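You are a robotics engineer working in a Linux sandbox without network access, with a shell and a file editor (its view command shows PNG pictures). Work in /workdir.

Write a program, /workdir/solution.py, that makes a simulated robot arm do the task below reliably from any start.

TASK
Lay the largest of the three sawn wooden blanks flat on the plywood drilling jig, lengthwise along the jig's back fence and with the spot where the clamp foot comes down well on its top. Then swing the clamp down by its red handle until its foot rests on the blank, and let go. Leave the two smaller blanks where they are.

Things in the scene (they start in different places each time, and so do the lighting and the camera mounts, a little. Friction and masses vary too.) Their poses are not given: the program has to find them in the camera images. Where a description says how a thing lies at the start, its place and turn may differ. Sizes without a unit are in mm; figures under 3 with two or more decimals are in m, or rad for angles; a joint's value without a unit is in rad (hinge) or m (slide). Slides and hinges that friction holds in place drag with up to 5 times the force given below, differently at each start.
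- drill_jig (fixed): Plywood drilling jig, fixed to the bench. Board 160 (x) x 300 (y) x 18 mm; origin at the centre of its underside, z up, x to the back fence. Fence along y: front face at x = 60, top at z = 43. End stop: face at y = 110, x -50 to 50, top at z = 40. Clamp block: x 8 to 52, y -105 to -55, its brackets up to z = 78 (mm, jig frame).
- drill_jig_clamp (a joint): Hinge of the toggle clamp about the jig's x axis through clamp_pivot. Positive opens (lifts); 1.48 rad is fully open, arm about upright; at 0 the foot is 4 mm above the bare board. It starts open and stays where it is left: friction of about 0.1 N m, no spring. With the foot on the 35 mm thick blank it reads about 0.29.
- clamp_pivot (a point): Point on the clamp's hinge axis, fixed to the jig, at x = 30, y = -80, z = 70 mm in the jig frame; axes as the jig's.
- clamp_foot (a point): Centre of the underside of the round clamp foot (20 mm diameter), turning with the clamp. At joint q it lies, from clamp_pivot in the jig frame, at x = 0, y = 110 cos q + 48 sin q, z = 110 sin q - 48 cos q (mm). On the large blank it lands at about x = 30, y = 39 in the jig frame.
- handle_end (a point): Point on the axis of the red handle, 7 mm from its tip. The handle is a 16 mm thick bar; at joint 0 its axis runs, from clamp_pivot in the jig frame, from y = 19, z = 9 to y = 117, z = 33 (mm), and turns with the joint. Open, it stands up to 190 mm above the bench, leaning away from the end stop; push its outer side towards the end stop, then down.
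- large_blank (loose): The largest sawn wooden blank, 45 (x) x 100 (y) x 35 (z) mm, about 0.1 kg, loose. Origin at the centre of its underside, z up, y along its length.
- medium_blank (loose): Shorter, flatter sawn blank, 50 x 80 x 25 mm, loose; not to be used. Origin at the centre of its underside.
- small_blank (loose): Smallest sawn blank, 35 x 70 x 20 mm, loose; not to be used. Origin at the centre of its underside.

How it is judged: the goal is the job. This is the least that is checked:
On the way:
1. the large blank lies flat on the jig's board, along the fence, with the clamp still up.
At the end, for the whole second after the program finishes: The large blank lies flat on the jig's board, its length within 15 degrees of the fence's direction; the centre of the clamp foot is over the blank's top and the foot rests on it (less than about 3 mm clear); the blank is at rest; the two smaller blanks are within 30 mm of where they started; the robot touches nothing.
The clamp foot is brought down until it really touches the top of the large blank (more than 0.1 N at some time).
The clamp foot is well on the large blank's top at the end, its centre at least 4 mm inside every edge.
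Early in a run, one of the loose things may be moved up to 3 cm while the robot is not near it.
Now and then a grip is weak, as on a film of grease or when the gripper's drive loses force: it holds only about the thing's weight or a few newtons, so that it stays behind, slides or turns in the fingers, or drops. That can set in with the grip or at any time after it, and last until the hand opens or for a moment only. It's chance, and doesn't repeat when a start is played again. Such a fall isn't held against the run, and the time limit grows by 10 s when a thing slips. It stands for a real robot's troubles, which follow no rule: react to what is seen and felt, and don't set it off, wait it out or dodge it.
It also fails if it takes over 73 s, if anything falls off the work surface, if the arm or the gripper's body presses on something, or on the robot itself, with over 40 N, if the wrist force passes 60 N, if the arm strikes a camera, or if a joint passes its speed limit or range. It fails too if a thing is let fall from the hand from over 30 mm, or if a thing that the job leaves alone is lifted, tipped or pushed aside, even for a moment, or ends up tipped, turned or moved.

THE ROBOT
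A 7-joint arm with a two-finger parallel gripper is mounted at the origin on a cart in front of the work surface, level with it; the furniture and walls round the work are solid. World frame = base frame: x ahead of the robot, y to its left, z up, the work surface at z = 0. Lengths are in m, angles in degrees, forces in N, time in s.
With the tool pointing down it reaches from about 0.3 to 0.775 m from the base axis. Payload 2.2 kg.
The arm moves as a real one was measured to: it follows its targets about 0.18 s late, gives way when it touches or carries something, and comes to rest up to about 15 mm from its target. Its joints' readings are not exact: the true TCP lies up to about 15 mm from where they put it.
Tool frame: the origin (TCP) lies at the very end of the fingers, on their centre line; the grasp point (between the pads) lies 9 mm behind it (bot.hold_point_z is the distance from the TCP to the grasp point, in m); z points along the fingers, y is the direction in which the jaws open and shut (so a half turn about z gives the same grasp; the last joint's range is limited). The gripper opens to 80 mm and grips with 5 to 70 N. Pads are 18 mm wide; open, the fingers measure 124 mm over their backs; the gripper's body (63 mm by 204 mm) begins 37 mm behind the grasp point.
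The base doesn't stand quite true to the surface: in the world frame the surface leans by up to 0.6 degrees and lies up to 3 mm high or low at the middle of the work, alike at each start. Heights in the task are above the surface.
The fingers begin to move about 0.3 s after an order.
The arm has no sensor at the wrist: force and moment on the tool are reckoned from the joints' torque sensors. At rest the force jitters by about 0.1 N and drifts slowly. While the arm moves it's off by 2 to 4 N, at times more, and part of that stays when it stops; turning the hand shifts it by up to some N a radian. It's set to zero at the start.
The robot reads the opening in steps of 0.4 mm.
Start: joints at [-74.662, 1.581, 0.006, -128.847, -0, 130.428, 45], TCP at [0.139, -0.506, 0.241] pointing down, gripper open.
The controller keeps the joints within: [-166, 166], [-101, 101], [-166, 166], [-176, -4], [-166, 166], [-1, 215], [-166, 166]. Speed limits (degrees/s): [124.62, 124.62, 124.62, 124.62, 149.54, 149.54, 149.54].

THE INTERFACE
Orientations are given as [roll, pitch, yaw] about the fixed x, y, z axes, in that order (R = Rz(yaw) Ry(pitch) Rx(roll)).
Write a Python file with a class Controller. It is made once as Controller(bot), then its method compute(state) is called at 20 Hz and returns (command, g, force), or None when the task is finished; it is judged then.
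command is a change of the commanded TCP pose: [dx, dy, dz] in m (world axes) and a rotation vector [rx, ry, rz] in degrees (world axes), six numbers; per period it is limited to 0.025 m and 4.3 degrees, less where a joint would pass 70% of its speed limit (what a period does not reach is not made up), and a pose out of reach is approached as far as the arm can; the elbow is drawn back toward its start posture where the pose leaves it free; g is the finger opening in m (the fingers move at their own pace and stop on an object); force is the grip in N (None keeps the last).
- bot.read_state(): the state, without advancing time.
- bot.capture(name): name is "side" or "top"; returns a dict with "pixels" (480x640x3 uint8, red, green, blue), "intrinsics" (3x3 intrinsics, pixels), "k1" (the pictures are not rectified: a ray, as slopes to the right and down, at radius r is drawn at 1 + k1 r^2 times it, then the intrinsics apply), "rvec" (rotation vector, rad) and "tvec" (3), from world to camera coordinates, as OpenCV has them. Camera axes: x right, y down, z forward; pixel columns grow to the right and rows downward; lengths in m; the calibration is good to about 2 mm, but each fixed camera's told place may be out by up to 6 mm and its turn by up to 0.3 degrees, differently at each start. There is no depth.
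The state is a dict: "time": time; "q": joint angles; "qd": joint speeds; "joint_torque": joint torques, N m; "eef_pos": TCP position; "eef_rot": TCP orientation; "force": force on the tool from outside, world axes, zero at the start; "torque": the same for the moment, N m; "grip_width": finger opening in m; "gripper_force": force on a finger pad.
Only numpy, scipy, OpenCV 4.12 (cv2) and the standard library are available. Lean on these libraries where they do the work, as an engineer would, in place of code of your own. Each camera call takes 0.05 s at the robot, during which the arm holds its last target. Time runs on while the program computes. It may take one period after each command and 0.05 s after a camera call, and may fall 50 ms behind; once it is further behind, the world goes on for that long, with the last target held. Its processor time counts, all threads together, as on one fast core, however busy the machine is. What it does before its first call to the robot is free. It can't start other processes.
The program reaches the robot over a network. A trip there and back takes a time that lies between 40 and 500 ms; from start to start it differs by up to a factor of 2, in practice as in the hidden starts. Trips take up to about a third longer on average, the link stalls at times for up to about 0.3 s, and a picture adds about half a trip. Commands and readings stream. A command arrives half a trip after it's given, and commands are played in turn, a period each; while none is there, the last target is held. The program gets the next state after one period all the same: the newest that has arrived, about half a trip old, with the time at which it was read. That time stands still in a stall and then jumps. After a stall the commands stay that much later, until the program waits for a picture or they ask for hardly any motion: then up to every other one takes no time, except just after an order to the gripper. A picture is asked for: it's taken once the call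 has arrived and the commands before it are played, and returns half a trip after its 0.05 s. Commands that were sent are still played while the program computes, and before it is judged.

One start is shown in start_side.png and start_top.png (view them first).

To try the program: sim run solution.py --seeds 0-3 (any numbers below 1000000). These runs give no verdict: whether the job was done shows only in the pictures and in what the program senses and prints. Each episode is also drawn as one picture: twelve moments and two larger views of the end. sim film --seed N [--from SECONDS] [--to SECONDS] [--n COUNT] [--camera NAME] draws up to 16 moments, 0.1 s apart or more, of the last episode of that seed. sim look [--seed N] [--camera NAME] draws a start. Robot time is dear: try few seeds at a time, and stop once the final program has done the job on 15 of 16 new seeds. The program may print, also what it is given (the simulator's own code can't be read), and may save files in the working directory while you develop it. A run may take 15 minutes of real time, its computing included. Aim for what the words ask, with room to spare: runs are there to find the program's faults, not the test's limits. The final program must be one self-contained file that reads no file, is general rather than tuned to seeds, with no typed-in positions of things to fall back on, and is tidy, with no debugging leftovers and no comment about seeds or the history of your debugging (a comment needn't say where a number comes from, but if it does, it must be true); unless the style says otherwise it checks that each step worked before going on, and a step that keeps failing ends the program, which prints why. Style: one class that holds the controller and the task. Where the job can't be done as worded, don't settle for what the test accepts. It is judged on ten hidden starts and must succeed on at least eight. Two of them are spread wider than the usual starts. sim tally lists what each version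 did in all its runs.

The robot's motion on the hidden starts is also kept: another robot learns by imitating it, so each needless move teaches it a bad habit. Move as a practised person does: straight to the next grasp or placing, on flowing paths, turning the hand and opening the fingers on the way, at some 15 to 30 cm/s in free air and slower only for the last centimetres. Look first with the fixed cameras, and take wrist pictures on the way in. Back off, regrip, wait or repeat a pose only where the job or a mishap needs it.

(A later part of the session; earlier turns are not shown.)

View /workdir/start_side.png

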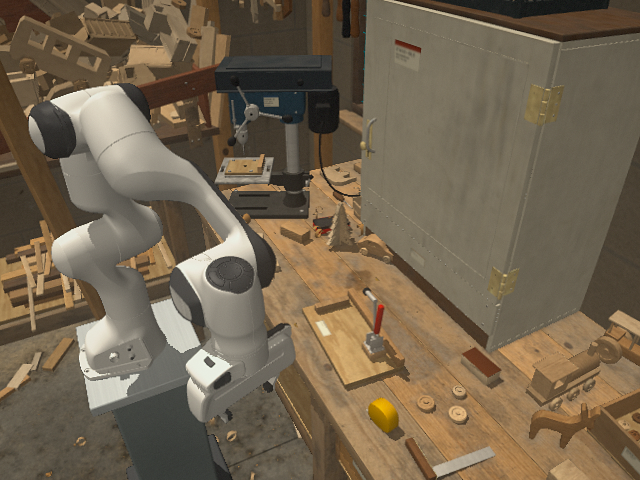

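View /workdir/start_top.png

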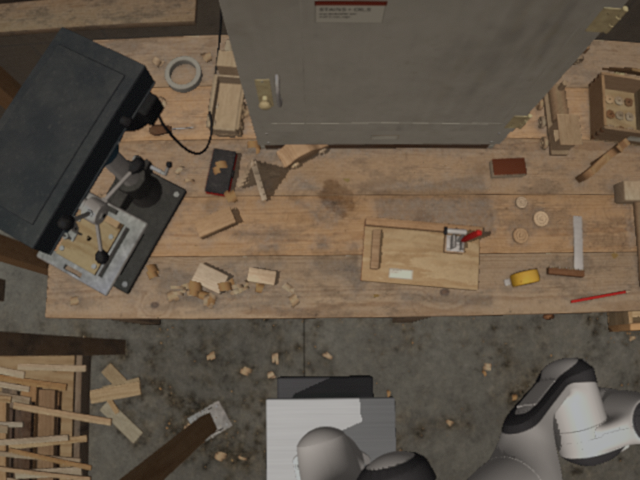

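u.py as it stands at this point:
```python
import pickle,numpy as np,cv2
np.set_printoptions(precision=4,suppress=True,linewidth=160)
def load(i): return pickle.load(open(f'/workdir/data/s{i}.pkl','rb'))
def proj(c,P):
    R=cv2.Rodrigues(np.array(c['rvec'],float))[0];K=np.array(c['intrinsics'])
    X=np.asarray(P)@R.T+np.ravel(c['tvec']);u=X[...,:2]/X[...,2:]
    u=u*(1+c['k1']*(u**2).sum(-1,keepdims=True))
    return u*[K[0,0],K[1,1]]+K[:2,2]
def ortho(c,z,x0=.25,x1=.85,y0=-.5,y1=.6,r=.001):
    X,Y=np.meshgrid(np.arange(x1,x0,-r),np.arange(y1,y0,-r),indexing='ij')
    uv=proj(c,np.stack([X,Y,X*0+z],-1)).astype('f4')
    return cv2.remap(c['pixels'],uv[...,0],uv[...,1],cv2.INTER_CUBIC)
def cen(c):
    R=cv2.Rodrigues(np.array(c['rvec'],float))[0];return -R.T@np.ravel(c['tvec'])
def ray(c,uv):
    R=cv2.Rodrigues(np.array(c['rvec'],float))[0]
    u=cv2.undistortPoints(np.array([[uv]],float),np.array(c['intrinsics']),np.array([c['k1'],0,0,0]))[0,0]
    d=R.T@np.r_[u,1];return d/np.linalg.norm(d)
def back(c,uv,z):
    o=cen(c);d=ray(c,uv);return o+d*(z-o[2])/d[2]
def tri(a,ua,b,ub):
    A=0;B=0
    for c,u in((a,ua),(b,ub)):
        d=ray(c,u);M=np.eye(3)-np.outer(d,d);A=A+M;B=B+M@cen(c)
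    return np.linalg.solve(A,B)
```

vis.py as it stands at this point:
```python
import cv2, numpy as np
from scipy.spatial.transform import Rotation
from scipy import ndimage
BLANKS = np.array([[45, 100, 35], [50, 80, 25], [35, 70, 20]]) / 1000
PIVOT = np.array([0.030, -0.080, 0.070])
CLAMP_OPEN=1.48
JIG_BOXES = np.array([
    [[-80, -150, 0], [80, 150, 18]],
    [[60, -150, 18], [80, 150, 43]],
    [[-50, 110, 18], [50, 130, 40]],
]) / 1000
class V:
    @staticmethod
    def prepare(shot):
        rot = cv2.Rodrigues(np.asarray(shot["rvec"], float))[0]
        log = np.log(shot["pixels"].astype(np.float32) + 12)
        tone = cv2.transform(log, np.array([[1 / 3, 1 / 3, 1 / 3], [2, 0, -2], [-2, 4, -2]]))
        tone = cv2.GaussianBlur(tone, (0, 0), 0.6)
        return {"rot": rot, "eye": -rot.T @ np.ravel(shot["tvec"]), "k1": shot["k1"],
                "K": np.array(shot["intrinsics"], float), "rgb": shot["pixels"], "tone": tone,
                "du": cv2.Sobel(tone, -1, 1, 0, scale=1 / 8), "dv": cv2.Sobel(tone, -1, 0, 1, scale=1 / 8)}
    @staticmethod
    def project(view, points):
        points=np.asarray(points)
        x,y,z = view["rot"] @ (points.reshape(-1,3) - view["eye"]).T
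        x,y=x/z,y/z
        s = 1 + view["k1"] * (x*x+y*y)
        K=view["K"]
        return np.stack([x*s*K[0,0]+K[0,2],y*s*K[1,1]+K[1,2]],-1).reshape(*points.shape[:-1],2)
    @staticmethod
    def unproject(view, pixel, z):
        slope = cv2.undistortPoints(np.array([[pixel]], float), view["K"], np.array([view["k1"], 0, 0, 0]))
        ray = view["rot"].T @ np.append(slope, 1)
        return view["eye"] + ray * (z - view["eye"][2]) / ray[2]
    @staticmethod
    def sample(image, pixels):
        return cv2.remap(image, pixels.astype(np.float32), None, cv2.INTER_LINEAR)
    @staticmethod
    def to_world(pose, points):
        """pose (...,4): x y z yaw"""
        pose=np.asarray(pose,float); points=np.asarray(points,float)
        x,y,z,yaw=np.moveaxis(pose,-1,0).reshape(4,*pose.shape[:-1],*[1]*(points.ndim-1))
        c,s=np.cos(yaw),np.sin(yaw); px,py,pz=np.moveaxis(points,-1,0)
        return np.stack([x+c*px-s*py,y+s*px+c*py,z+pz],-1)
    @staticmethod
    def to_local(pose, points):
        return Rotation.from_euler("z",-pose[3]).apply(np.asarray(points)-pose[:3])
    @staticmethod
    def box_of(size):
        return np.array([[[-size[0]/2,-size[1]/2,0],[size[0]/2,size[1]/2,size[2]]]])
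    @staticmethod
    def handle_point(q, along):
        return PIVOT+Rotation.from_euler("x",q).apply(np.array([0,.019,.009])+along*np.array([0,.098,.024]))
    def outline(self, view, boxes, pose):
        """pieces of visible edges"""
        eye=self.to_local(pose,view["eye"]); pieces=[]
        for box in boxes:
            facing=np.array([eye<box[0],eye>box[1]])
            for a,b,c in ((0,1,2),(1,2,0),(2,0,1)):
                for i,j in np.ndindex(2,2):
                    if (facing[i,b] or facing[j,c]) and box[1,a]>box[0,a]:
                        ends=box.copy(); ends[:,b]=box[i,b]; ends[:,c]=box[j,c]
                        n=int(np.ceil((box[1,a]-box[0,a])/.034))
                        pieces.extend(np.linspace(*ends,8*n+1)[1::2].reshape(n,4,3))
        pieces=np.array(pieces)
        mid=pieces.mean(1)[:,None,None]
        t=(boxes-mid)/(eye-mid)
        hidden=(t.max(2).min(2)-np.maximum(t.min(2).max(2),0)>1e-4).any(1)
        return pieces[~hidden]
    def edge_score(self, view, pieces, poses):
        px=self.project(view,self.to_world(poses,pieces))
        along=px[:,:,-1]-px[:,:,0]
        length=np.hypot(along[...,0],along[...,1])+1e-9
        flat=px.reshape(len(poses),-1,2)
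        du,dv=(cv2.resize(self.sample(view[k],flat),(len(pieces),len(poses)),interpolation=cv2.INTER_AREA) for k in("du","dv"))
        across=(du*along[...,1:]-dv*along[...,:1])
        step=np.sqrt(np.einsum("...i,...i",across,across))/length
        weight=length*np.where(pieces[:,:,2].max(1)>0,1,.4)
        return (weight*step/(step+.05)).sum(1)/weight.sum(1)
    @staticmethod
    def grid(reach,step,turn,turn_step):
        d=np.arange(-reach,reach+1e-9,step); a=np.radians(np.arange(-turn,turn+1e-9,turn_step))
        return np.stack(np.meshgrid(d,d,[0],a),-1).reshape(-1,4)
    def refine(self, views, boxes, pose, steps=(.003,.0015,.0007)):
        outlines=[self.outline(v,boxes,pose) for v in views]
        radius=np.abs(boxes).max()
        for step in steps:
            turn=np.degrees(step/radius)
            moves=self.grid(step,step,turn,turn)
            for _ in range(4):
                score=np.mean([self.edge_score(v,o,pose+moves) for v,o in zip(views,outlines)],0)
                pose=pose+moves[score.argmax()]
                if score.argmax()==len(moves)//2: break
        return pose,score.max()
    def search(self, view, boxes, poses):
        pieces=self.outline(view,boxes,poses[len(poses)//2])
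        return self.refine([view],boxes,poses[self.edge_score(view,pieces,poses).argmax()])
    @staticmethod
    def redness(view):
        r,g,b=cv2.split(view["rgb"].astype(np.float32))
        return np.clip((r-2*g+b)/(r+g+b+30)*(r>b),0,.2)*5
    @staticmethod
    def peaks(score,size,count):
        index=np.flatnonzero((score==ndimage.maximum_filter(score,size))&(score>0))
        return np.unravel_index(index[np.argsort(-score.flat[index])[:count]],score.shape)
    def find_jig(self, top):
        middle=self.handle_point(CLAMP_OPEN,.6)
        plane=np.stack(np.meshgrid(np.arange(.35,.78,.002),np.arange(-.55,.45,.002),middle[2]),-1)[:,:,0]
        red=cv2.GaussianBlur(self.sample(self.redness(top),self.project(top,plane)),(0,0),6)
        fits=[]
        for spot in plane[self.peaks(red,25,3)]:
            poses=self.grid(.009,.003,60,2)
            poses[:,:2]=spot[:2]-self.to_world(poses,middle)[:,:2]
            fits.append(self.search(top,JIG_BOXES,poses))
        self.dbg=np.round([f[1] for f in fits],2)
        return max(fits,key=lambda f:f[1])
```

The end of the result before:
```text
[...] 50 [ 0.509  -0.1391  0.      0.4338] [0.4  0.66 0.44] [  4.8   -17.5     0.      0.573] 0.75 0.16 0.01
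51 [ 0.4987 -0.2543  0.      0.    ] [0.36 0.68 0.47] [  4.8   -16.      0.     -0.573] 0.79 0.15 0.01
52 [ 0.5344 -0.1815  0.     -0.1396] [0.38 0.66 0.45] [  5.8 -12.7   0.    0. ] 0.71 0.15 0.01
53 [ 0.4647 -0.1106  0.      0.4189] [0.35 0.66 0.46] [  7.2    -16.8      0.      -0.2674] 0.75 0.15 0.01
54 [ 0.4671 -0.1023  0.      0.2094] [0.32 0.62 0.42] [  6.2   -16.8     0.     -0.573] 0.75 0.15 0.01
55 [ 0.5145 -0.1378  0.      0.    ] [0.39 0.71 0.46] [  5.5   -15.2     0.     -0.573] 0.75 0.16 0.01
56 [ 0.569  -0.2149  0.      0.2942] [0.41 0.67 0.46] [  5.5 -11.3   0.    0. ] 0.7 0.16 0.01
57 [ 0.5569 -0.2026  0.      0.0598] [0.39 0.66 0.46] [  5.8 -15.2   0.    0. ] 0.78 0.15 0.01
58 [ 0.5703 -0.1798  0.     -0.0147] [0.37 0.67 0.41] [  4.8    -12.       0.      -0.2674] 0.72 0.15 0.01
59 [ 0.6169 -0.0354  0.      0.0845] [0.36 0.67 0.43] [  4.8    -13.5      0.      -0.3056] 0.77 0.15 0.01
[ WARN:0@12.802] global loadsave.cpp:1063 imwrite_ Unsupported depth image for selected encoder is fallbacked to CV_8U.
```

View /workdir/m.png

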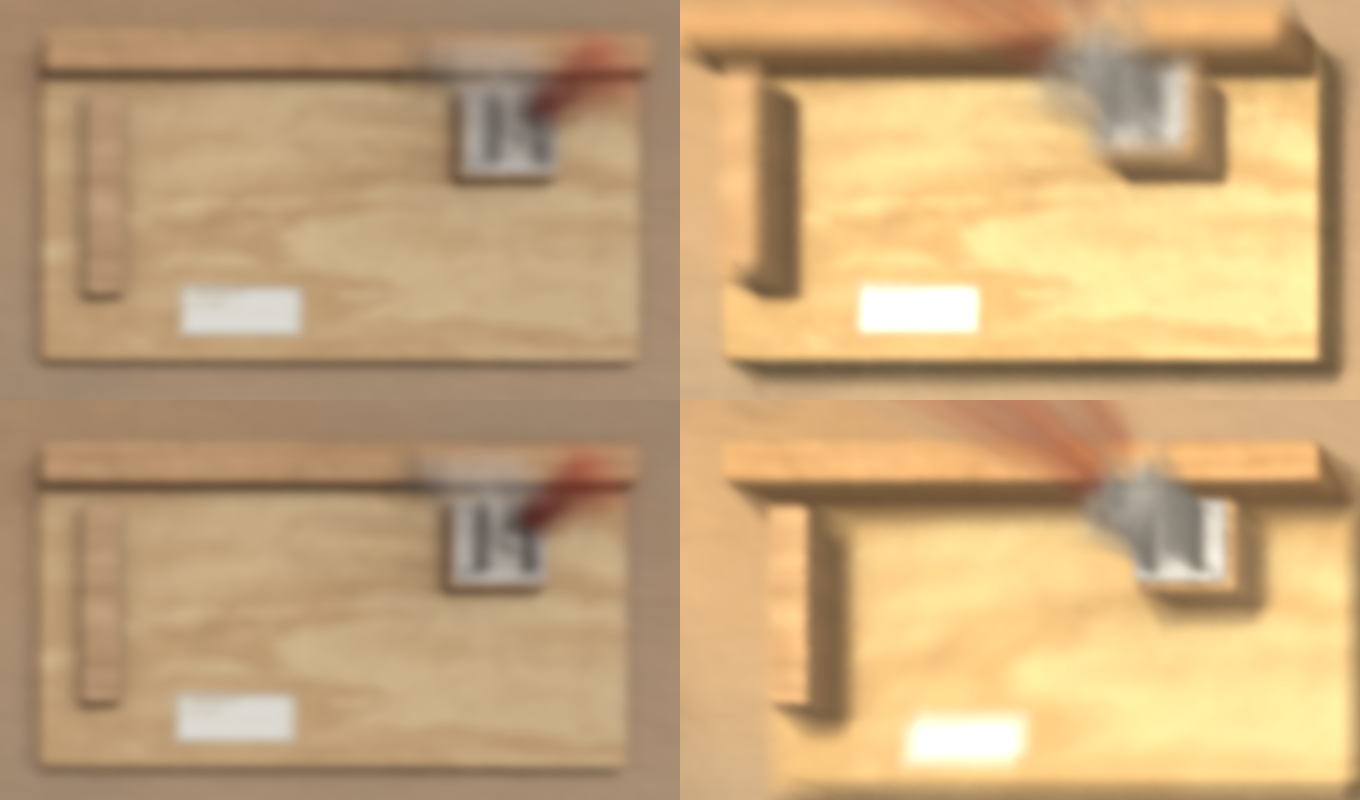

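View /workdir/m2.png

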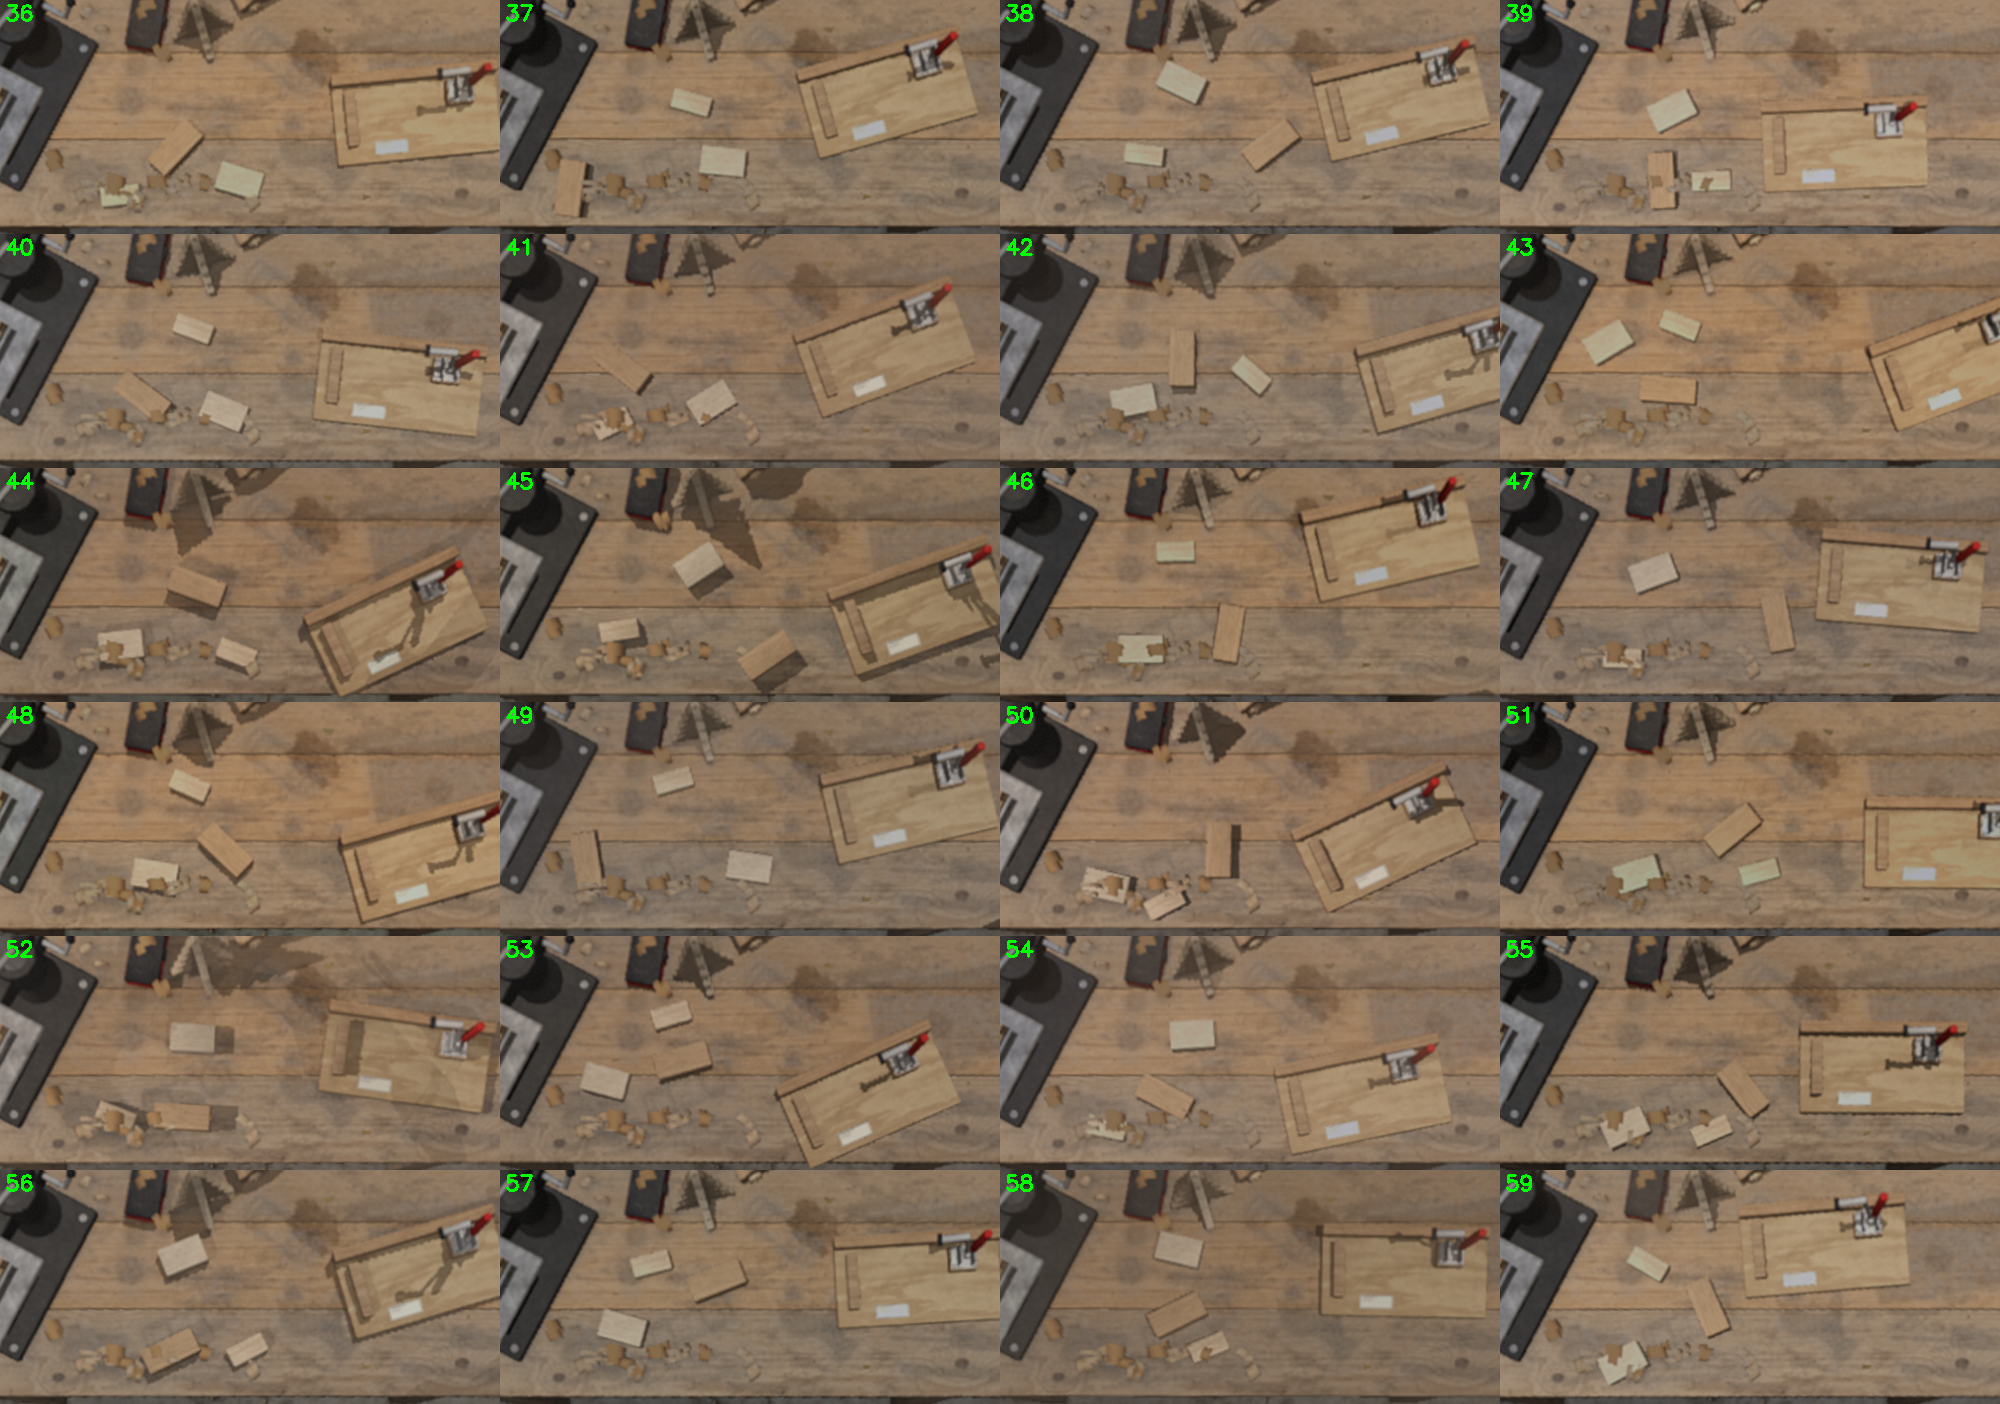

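```bash
cd /workdir; python3 - <<'E'
s=open('vis.py').read()
s=s.replace("class V:","LABEL=np.array([[[-67,20,18.2],[-43,80,18.2]]])/1000\nclass V:")
s=s.replace('''        return {"rot"''','''        bare = (log[..., 0] - log[..., 2] < 0.17).astype(np.uint8)
        bare = cv2.dilate(cv2.morphologyEx(bare, cv2.MORPH_OPEN, np.ones((3, 3))), np.ones((5, 5)))
        return {"wood":1-bare.astype(np.float32),"rot"''')
s=s.replace('''        return (weight*step/(step+.05)).sum(1)/weight.sum(1)''','''        seen=self.sample(view["wood"],(px[:,:,1]+px[:,:,2])/2) if view.get("mask") else 1
        return (weight*seen*(step/(step+.05)-.4)).sum(1)/weight.sum(1)''')
s+='''    def on_label(self,view,pose):
        poses=pose+self.grid(.006,.0005,0,1)
        return poses[self.edge_score(view,self.outline(view,LABEL,pose),poses).argmax()]
    def align(self,view,seen,true):
        turn=Rotation.align_vectors([seen-view["eye"]],[true-view["eye"]])[0]
        view["rot"]=view["rot"]@turn.as_matrix()
    def face_tone(self,view,box,pose):
        spots=np.stack(np.meshgrid(*np.linspace(box[0,:2]+.005,box[1,:2]-.005,8).T,box[1,2]),-1).reshape(1,-1,3)
        return self.sample(view["tone"],self.project(view,self.to_world(pose,spots)))[0]
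    def candidates(self,top,jig):
        cell=.0025
        plane=np.stack(np.meshgrid(np.arange(.31,.75,cell),np.arange(-.1,.56,cell),.03),-1)[:,:,0]
        tone=self.sample(top["tone"],self.project(top,plane))
        wood=self.sample(top["wood"],self.project(top,plane))
        dx,dy=cv2.Sobel(tone,-1,1,0,scale=1/8),cv2.Sobel(tone,-1,0,1,scale=1/8)
        yaws=np.radians(np.arange(0,180,6)); lines=[]
        for yaw in yaws:
            c,s=np.cos(yaw),np.sin(yaw)
            k=np.zeros((13,13),np.float32); k[6,1:-1]=1/11
            k=cv2.warpAffine(k,cv2.getRotationMatrix2D((6,6),-np.degrees(yaw),1),(13,13))[1:-1,1:-1]
            g=cv2.filter2D(cv2.addWeighted(dx,-s,dy,c,0),-1,k)
            step=np.sqrt(cv2.transform(g*g,np.ones((1,3))))
            lines.append(step/(step+.05))
        local=self.to_local(jig,plane.reshape(-1,3)).reshape(plane.shape)
        free=((abs(local[...,0])>.09)|(abs(local[...,1])>.16))&(cv2.blur(tone[...,0],(9,9))>np.median(tone[...,0])-.25)&(plane[...,0]>.355)
        out=[]
        for size in BLANKS:
            w,l=size[:2]/cell
            score=np.zeros((len(yaws),*free.shape),np.float32)
            for i,yaw in enumerate(yaws):
                for quarter,xs,ys in((0,(-w/5,w/5),(-l/2,l/2)),(1,(-w/2,w/2),(-l/3,0,l/3))):
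                    for x in xs:
                        for y in ys:
                            shift=np.round(self.to_world([0,0,0,yaw],[x,y,0])).astype(int)
                            score[i]+=np.roll(lines[(i+quarter*len(yaws)//2)%len(yaws)],shift[:2],(1,0))
            at=self.peaks(score.max(0)*free,7,14)
            out.append([np.append(self.unproject(top,self.project(top,p),size[2])*[1,1,0],yaws[score[:,i,j].argmax()]) for p,i,j in zip(plane[at],*at)])
        return out
'''
open('vis.py','w').write(s)
E
cat > t2.py <<'E'
from u import *; from vis import *; import time
cv2.setNumThreads(1)
v=V(); ims=[];F={}
for s in range(60):
    d=load(s);top,side=v.prepare(d['top']),v.prepare(d['side'])
    p,sc=v.find_jig(top);p2,sc2=v.search(side,JIG_BOXES,p+v.grid(.036,.004,0,1))
    p[3]=p2[3]=(p[3]+p2[3])/2;p=v.on_label(top,p);p2=v.on_label(side,p2);v.align(side,p2[:3],p[:3]);side['mask']=1
    t=time.process_time();C=v.candidates(top,p);t1=time.process_time()
    ref=np.median(v.face_tone(top,JIG_BOXES[2],p),0)
    im=ortho(d['top'],.03,.33,.75,-.05,.55,.0018)[...,::-1].copy();cv2.putText(im,str(s),(5,20),0,.7,(0,255,0),2)
    print(s,np.round((p2-p)[:2]*1e3,1),round(t1-t,2))
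    for k in range(3):
        box=v.box_of(BLANKS[k]);r=[]
        for n,c in enumerate(C[k]):
            q,e=v.refine([top,side],box,c,(.003,.0015));tn=v.face_tone(top,box[0],q);m=np.median(tn,0)
            r.append(np.r_[e,n,q[[0,1,3]],[v.edge_score(w,v.outline(w,box,q),q[None])[0] for w in(top,side)],m-ref,np.linalg.norm(tn-m,axis=1).mean()])
        r=np.array(sorted(r,key=lambda a:-a[0]));F[s,k]=r
        if s in(1,12,17,41,52,20): print(r[:5].round(2))
        q=[r[0,2],r[0,3],0,r[0,4]];w,l,h=BLANKS[k]/2
        P=v.to_world(q,[[w,l,0],[w,-l,0],[-w,-l,0],[-w,l,0]]);cv2.polylines(im,[np.round(np.c_[.55-P[:,1],.75-P[:,0]]/.0018).astype('i4')],1,[(0,0,255),(255,0,0),(0,255,0)][k])
    ims.append(im)
pickle.dump(F,open('F.pkl','wb'))
cv2.imwrite('m.png',np.vstack([np.hstack(ims[i:i+6]) for i in range(0,60,6)]))
E
OMP_NUM_THREADS=1 python3 t2.py
```

View /workdir/m.png

```text
0 [-7.2  0.3] 0.05
1 [  6.  -12.8] 0.05
[[ 0.23 10.    0.73  0.28  1.36  0.31  0.15 -0.66 -0.69 -0.11  0.24]
 [ 0.18  6.    0.69  0.25  1.99  0.18  0.18 -0.38 -0.23 -0.06  0.44]
 [ 0.17  5.    0.56  0.29  0.13  0.21  0.14  0.25 -0.35 -0.    0.09]
 [ 0.17  0.    0.44  0.26  3.01  0.33  0.02  0.06  0.01  0.03  0.04]
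 [ 0.16  2.    0.49  0.41  2.89  0.2   0.14  0.14 -0.21  0.01  0.18]]
[[ 0.37  0.    0.56  0.28  0.1   0.35  0.39  0.25 -0.36  0.    0.02]
 [ 0.22  4.    0.75  0.28  1.53  0.29  0.15 -0.65 -0.69 -0.11  0.3 ]
 [ 0.15 10.    0.71  0.25  2.09  0.17  0.13 -0.51 -0.24 -0.06  0.43]
 [ 0.11  8.    0.44  0.25  3.04  0.21  0.    0.07  0.01  0.03  0.07]
 [ 0.09 12.    0.44  0.27  3.    0.18  0.01  0.06  0.01  0.03  0.06]]
[[ 0.35  0.    0.49  0.4  -0.09  0.34  0.35  0.24 -0.25  0.01  0.03]
 [ 0.24 11.    0.68  0.25  1.15  0.18  0.3  -0.12 -0.12 -0.02  0.32]
 [ 0.23 13.    0.74  0.28 -0.51  0.29  0.18 -0.63 -0.54 -0.11  0.46]
 [ 0.19  4.    0.71  0.24  1.37  0.24  0.14 -0.09 -0.2  -0.04  0.24]
 [ 0.19  9.    0.48  0.46  1.21  0.22  0.15 -0.06  0.06  0.01  0.2 ]]
2 [-0.2 12. ] 0.04
3 [1.8 1.2] 0.04
4 [ 3.7 -4. ] 0.05
5 [2.5 6.8] 0.04
6 [  6.3 -13.2] 0.04
7 [  6.  -12.8] 0.04
8 [  6.5 -12.2] 0.04
9 [  6.5 -13.2] 0.04
10 [  6.3 -13. ] 0.04
11 [  6. -13.] 0.04
12 [  6.5 -14.3] 0.04
[[ 0.16  3.    0.69  0.24  1.08  0.15  0.15 -0.19 -0.17 -0.03  0.34]
 [ 0.15  2.    0.73  0.22  1.53  0.18  0.13 -0.09 -0.2  -0.03  0.21]
 [ 0.15  9.    0.73  0.21  1.76  0.18  0.12 -0.2  -0.23 -0.03  0.25]
 [ 0.14 13.    0.72  0.24  1.59  0.12  0.16 -0.23 -0.22 -0.06  0.39]
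 [ 0.13 12.    0.74  0.2   2.15  0.15  0.11 -0.18 -0.24 -0.03  0.24]]
[[ 0.22  1.    0.44  0.1   0.04  0.29  0.16  0.25 -0.37 -0.    0.03]
 [ 0.2  10.    0.71  0.25  2.09  0.25  0.15 -0.47 -0.23 -0.08  0.42]
 [ 0.2   8.    0.75  0.28  1.64  0.26  0.14 -0.63 -0.66 -0.12  0.29]
 [ 0.17  9.    0.74  0.16  1.68  0.21  0.13 -0.07 -0.21 -0.04  0.22]
 [ 0.17 11.    0.68  0.24  0.98  0.17  0.16 -0.18 -0.17 -0.03  0.32]]
[[ 0.19  6.    0.71  0.25  1.32  0.25  0.14 -0.11 -0.2  -0.05  0.28]
 [ 0.19  3.    0.7   0.23  0.3   0.27  0.11 -0.46 -0.19 -0.03  0.34]
 [ 0.17  5.    0.45  0.31  0.1   0.27  0.06  0.23 -0.28  0.02  0.05]
 [ 0.14  1.    0.42  0.33 -0.09  0.27  0.   -0.13  0.16  0.05  0.27]
 [ 0.11  7.    0.59  0.52  2.59  0.22  0.    0.06 -0.77 -0.12  0.03]]
13 [  6.2 -13.5] 0.04
14 [  6.8 -13.7] 0.04
15 [  7.3 -13.2] 0.04
16 [  6.5 -13.2] 0.04
17 [  6. -13.] 0.04
[[ 0.16  3.    0.74  0.47  2.95  0.21  0.11 -0.7  -0.54 -0.07  0.43]
 [ 0.13  1.    0.53  0.53  1.11  0.21  0.06  0.05 -0.97 -0.08  0.18]
 [ 0.13 12.    0.73  0.29  2.    0.1   0.18 -0.6  -0.51 -0.12  0.28]
 [ 0.13 13.    0.74  0.39  1.06  0.16  0.07 -0.03 -0.18 -0.03  0.14]
 [ 0.11 10.    0.5   0.56  0.25  0.11  0.11 -0.2  -0.77 -0.07  0.43]]
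[[ 0.19  8.    0.74  0.28  1.5   0.2   0.18 -0.58 -0.54 -0.12  0.24]
 [ 0.18 11.    0.56  0.57  1.04  0.25  0.11 -0.05 -0.29  0.16  0.23]
 [ 0.18  0.    0.42  0.16  0.1   0.3   0.06  0.25 -0.35  0.01  0.04]
 [ 0.15 10.    0.53  0.54  1.14  0.2   0.09  0.04 -0.96 -0.07  0.22]
 [ 0.14 13.    0.72  0.4   2.69  0.15  0.07 -0.04 -0.19 -0.03  0.13]]
[[ 0.26 12.    0.68  0.25  1.19  0.2   0.32 -0.11 -0.12 -0.04  0.32]
 [ 0.2   4.    0.71  0.24  1.37  0.22  0.19 -0.08 -0.18 -0.05  0.2 ]
 [ 0.19  7.    0.54  0.52  1.19  0.19  0.18  0.09 -0.99 -0.11  0.07]
 [ 0.18 13.    0.51  0.54  0.99  0.2   0.15  0.09 -0.98 -0.09  0.06]
 [ 0.15  0.    0.43  0.29  2.78  0.3   0.    0.22 -0.24  0.07  0.21]]
18 [  6.8 -13.3] 0.04
19 [  6.  -13.8] 0.04
20 [  5.8 -13. ] 0.04
[[ 0.22  1.    0.58  0.21  2.96  0.26  0.18  0.24 -0.34 -0.    0.21]
 [ 0.16  8.    0.57  0.19  2.93  0.15  0.18  0.23 -0.34 -0.    0.13]
 [ 0.16  9.    0.73  0.28  2.05  0.18  0.13 -0.66 -0.65 -0.11  0.43]
 [ 0.15  0.    0.46  0.23  1.62  0.29  0.01  0.08  0.02  0.02  0.04]
 [ 0.13  2.    0.44  0.13  0.19  0.23  0.03  0.17 -0.23 -0.    0.2 ]]
[[ 0.31  0.    0.58  0.2   2.97  0.34  0.28  0.25 -0.34 -0.    0.04]
 [ 0.21  3.    0.74  0.28  1.42  0.27  0.15 -0.66 -0.69 -0.11  0.4 ]
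 [ 0.16 12.    0.68  0.23  0.11  0.17  0.16 -0.35 -0.19 -0.03  0.34]
 [ 0.16  4.    0.58  0.22  3.01  0.17  0.15  0.22 -0.33 -0.    0.22]
 [ 0.13  1.    0.45  0.12  0.49  0.24  0.01  0.2  -0.23  0.    0.26]]
[[ 0.23  0.    0.45  0.12  0.46  0.35  0.1   0.25 -0.23  0.01  0.05]
 [ 0.21  2.    0.69  0.23  0.06  0.25  0.17 -0.52 -0.22 -0.04  0.25]
 [ 0.19 11.    0.61 -0.03  0.29  0.23  0.15 -0.42 -0.09 -0.04  0.24]
 [ 0.18 10.    0.76  0.29  1.61  0.31  0.06 -0.67 -0.5  -0.1   0.48]
 [ 0.13  1.    0.42  0.33  2.98  0.26  0.   -0.08  0.18  0.06  0.27]]
21 [  6.5 -13. ] 0.04
22 [  6.2 -12.7] 0.04
23 [  6.5 -12.5] 0.05
24 [  6.5 -13.5] 0.04
25 [  7.  -12.3] 0.04
26 [  6.  -13.5] 0.04
27 [  6.5 -13.7] 0.04
28 [  5.7 -13.3] 0.04
29 [  6.  -13.8] 0.04
30 [  6.5 -13.5] 0.04
31 [  6.  -13.5] 0.04
32 [  6.3 -12. ] 0.04
33 [  6.5 -13. ] 0.04
34 [  6.3 -12.7] 0.04
35 [  6.  -12.7] 0.04
36 [  7. -13.] 0.04
37 [  6.2 -13.5] 0.04
38 [  6.  -14.2] 0.04
39 [  6.2 -13.8] 0.04
40 [  6.  -12.5] 0.04
41 [  5.8 -13.5] 0.04
[[ 0.12  6.    0.53  0.53  1.08  0.24  0.    0.13 -0.67 -0.08  0.17]
 [ 0.11  0.    0.55  0.52  1.08  0.22  0.    0.16 -0.68 -0.08  0.15]
 [ 0.1  13.    0.7   0.25  1.11  0.15  0.07 -0.14 -0.18 -0.04  0.37]
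 [ 0.1   2.    0.74  0.47  2.95  0.22 -0.02 -0.68 -0.58 -0.1   0.47]
 [ 0.09  9.    0.72  0.42  2.68  0.15  0.02 -0.01 -0.19 -0.04  0.16]]
[[ 0.23  0.    0.45  0.17  0.56  0.29  0.16  0.25 -0.34 -0.    0.05]
 [ 0.16  7.    0.74  0.28  1.45  0.21  0.11 -0.58 -0.56 -0.12  0.25]
 [ 0.14  8.    0.71  0.25  2.12  0.2   0.08 -0.51 -0.21 -0.06  0.37]
 [ 0.11  2.    0.57  0.52  1.23  0.18  0.    0.15 -0.68 -0.08  0.15]
 [ 0.11  4.    0.53  0.53  1.06  0.24  0.    0.12 -0.67 -0.08  0.22]]
[[ 0.27 10.    0.68  0.25  1.11  0.23  0.31 -0.11 -0.13 -0.04  0.39]
 [ 0.19  1.    0.71  0.24  1.19  0.25  0.13 -0.09 -0.19 -0.04  0.22]
 [ 0.17  4.    0.69  0.23 -0.05  0.17  0.17 -0.48 -0.19 -0.05  0.31]
 [ 0.12  5.    0.57  0.51  1.19  0.24  0.    0.17 -0.68 -0.07  0.05]
 [ 0.11  2.    0.59  0.52  2.55  0.23  0.    0.2  -0.68 -0.08  0.04]]
42 [  6.  -12.7] 0.04
43 [  5.7 -12.3] 0.04
44 [  7.5 -14. ] 0.04
45 [  7. -13.] 0.04
46 [  6.2 -12.7] 0.04
47 [  6.7 -13.3] 0.04
48 [  6.5 -12.5] 0.04
49 [  6.  -13.7] 0.04
50 [  6.3 -12.5] 0.04
51 [  6.3 -12.5] 0.04
52 [  6.8 -12.7] 0.04
[[ 0.19  5.    0.72  0.24  1.38  0.27  0.1  -0.34 -0.22 -0.06  0.3 ]
 [ 0.18  7.    0.71  0.23  1.27  0.21  0.15 -0.31 -0.21 -0.05  0.27]
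 [ 0.16  6.    0.69  0.24  1.21  0.18  0.14 -0.32 -0.2  -0.04  0.39]
 [ 0.14  0.    0.43  0.22  3.1   0.28  0.    0.14  0.    0.03  0.05]
 [ 0.12  3.    0.68  0.23  0.7   0.18  0.05 -0.19 -0.2  -0.01  0.31]]
[[ 0.33  0.    0.57  0.21 -0.08  0.33  0.33  0.26 -0.35 -0.    0.03]
 [ 0.2   4.    0.75  0.28  1.56  0.3   0.11 -0.6  -0.69 -0.11  0.31]
 [ 0.15  7.    0.68  0.24  0.51  0.17  0.14 -0.3  -0.2  -0.02  0.35]
 [ 0.14  8.    0.7   0.22  0.43  0.19  0.08 -0.24 -0.23 -0.02  0.25]
 [ 0.13  3.    0.7   0.23  1.18  0.17  0.08 -0.31 -0.2  -0.04  0.26]]
[[ 0.18  2.    0.71  0.24  1.23  0.27  0.1  -0.32 -0.22 -0.05  0.24]
 [ 0.16 13.    0.72  0.23  1.25  0.22  0.1  -0.29 -0.21 -0.04  0.2 ]
 [ 0.13  1.    0.42  0.33  0.1   0.27  0.   -0.04 -0.19  0.01  0.31]
 [ 0.12  5.    0.4   0.32  2.51  0.24  0.    0.02  0.1   0.04  0.21]
 [ 0.12  8.    0.7   0.53  0.84  0.24  0.   -0.4  -0.66 -0.08  0.16]]
53 [  6.2 -13.3] 0.04
54 [  6.7 -13.3] 0.04
55 [  6.5 -13.2] 0.04
56 [  6.  -12.3] 0.04
57 [  5.8 -13.7] 0.04
58 [  6.3 -14. ] 0.04
59 [  6.8 -13.5] 0.04
```

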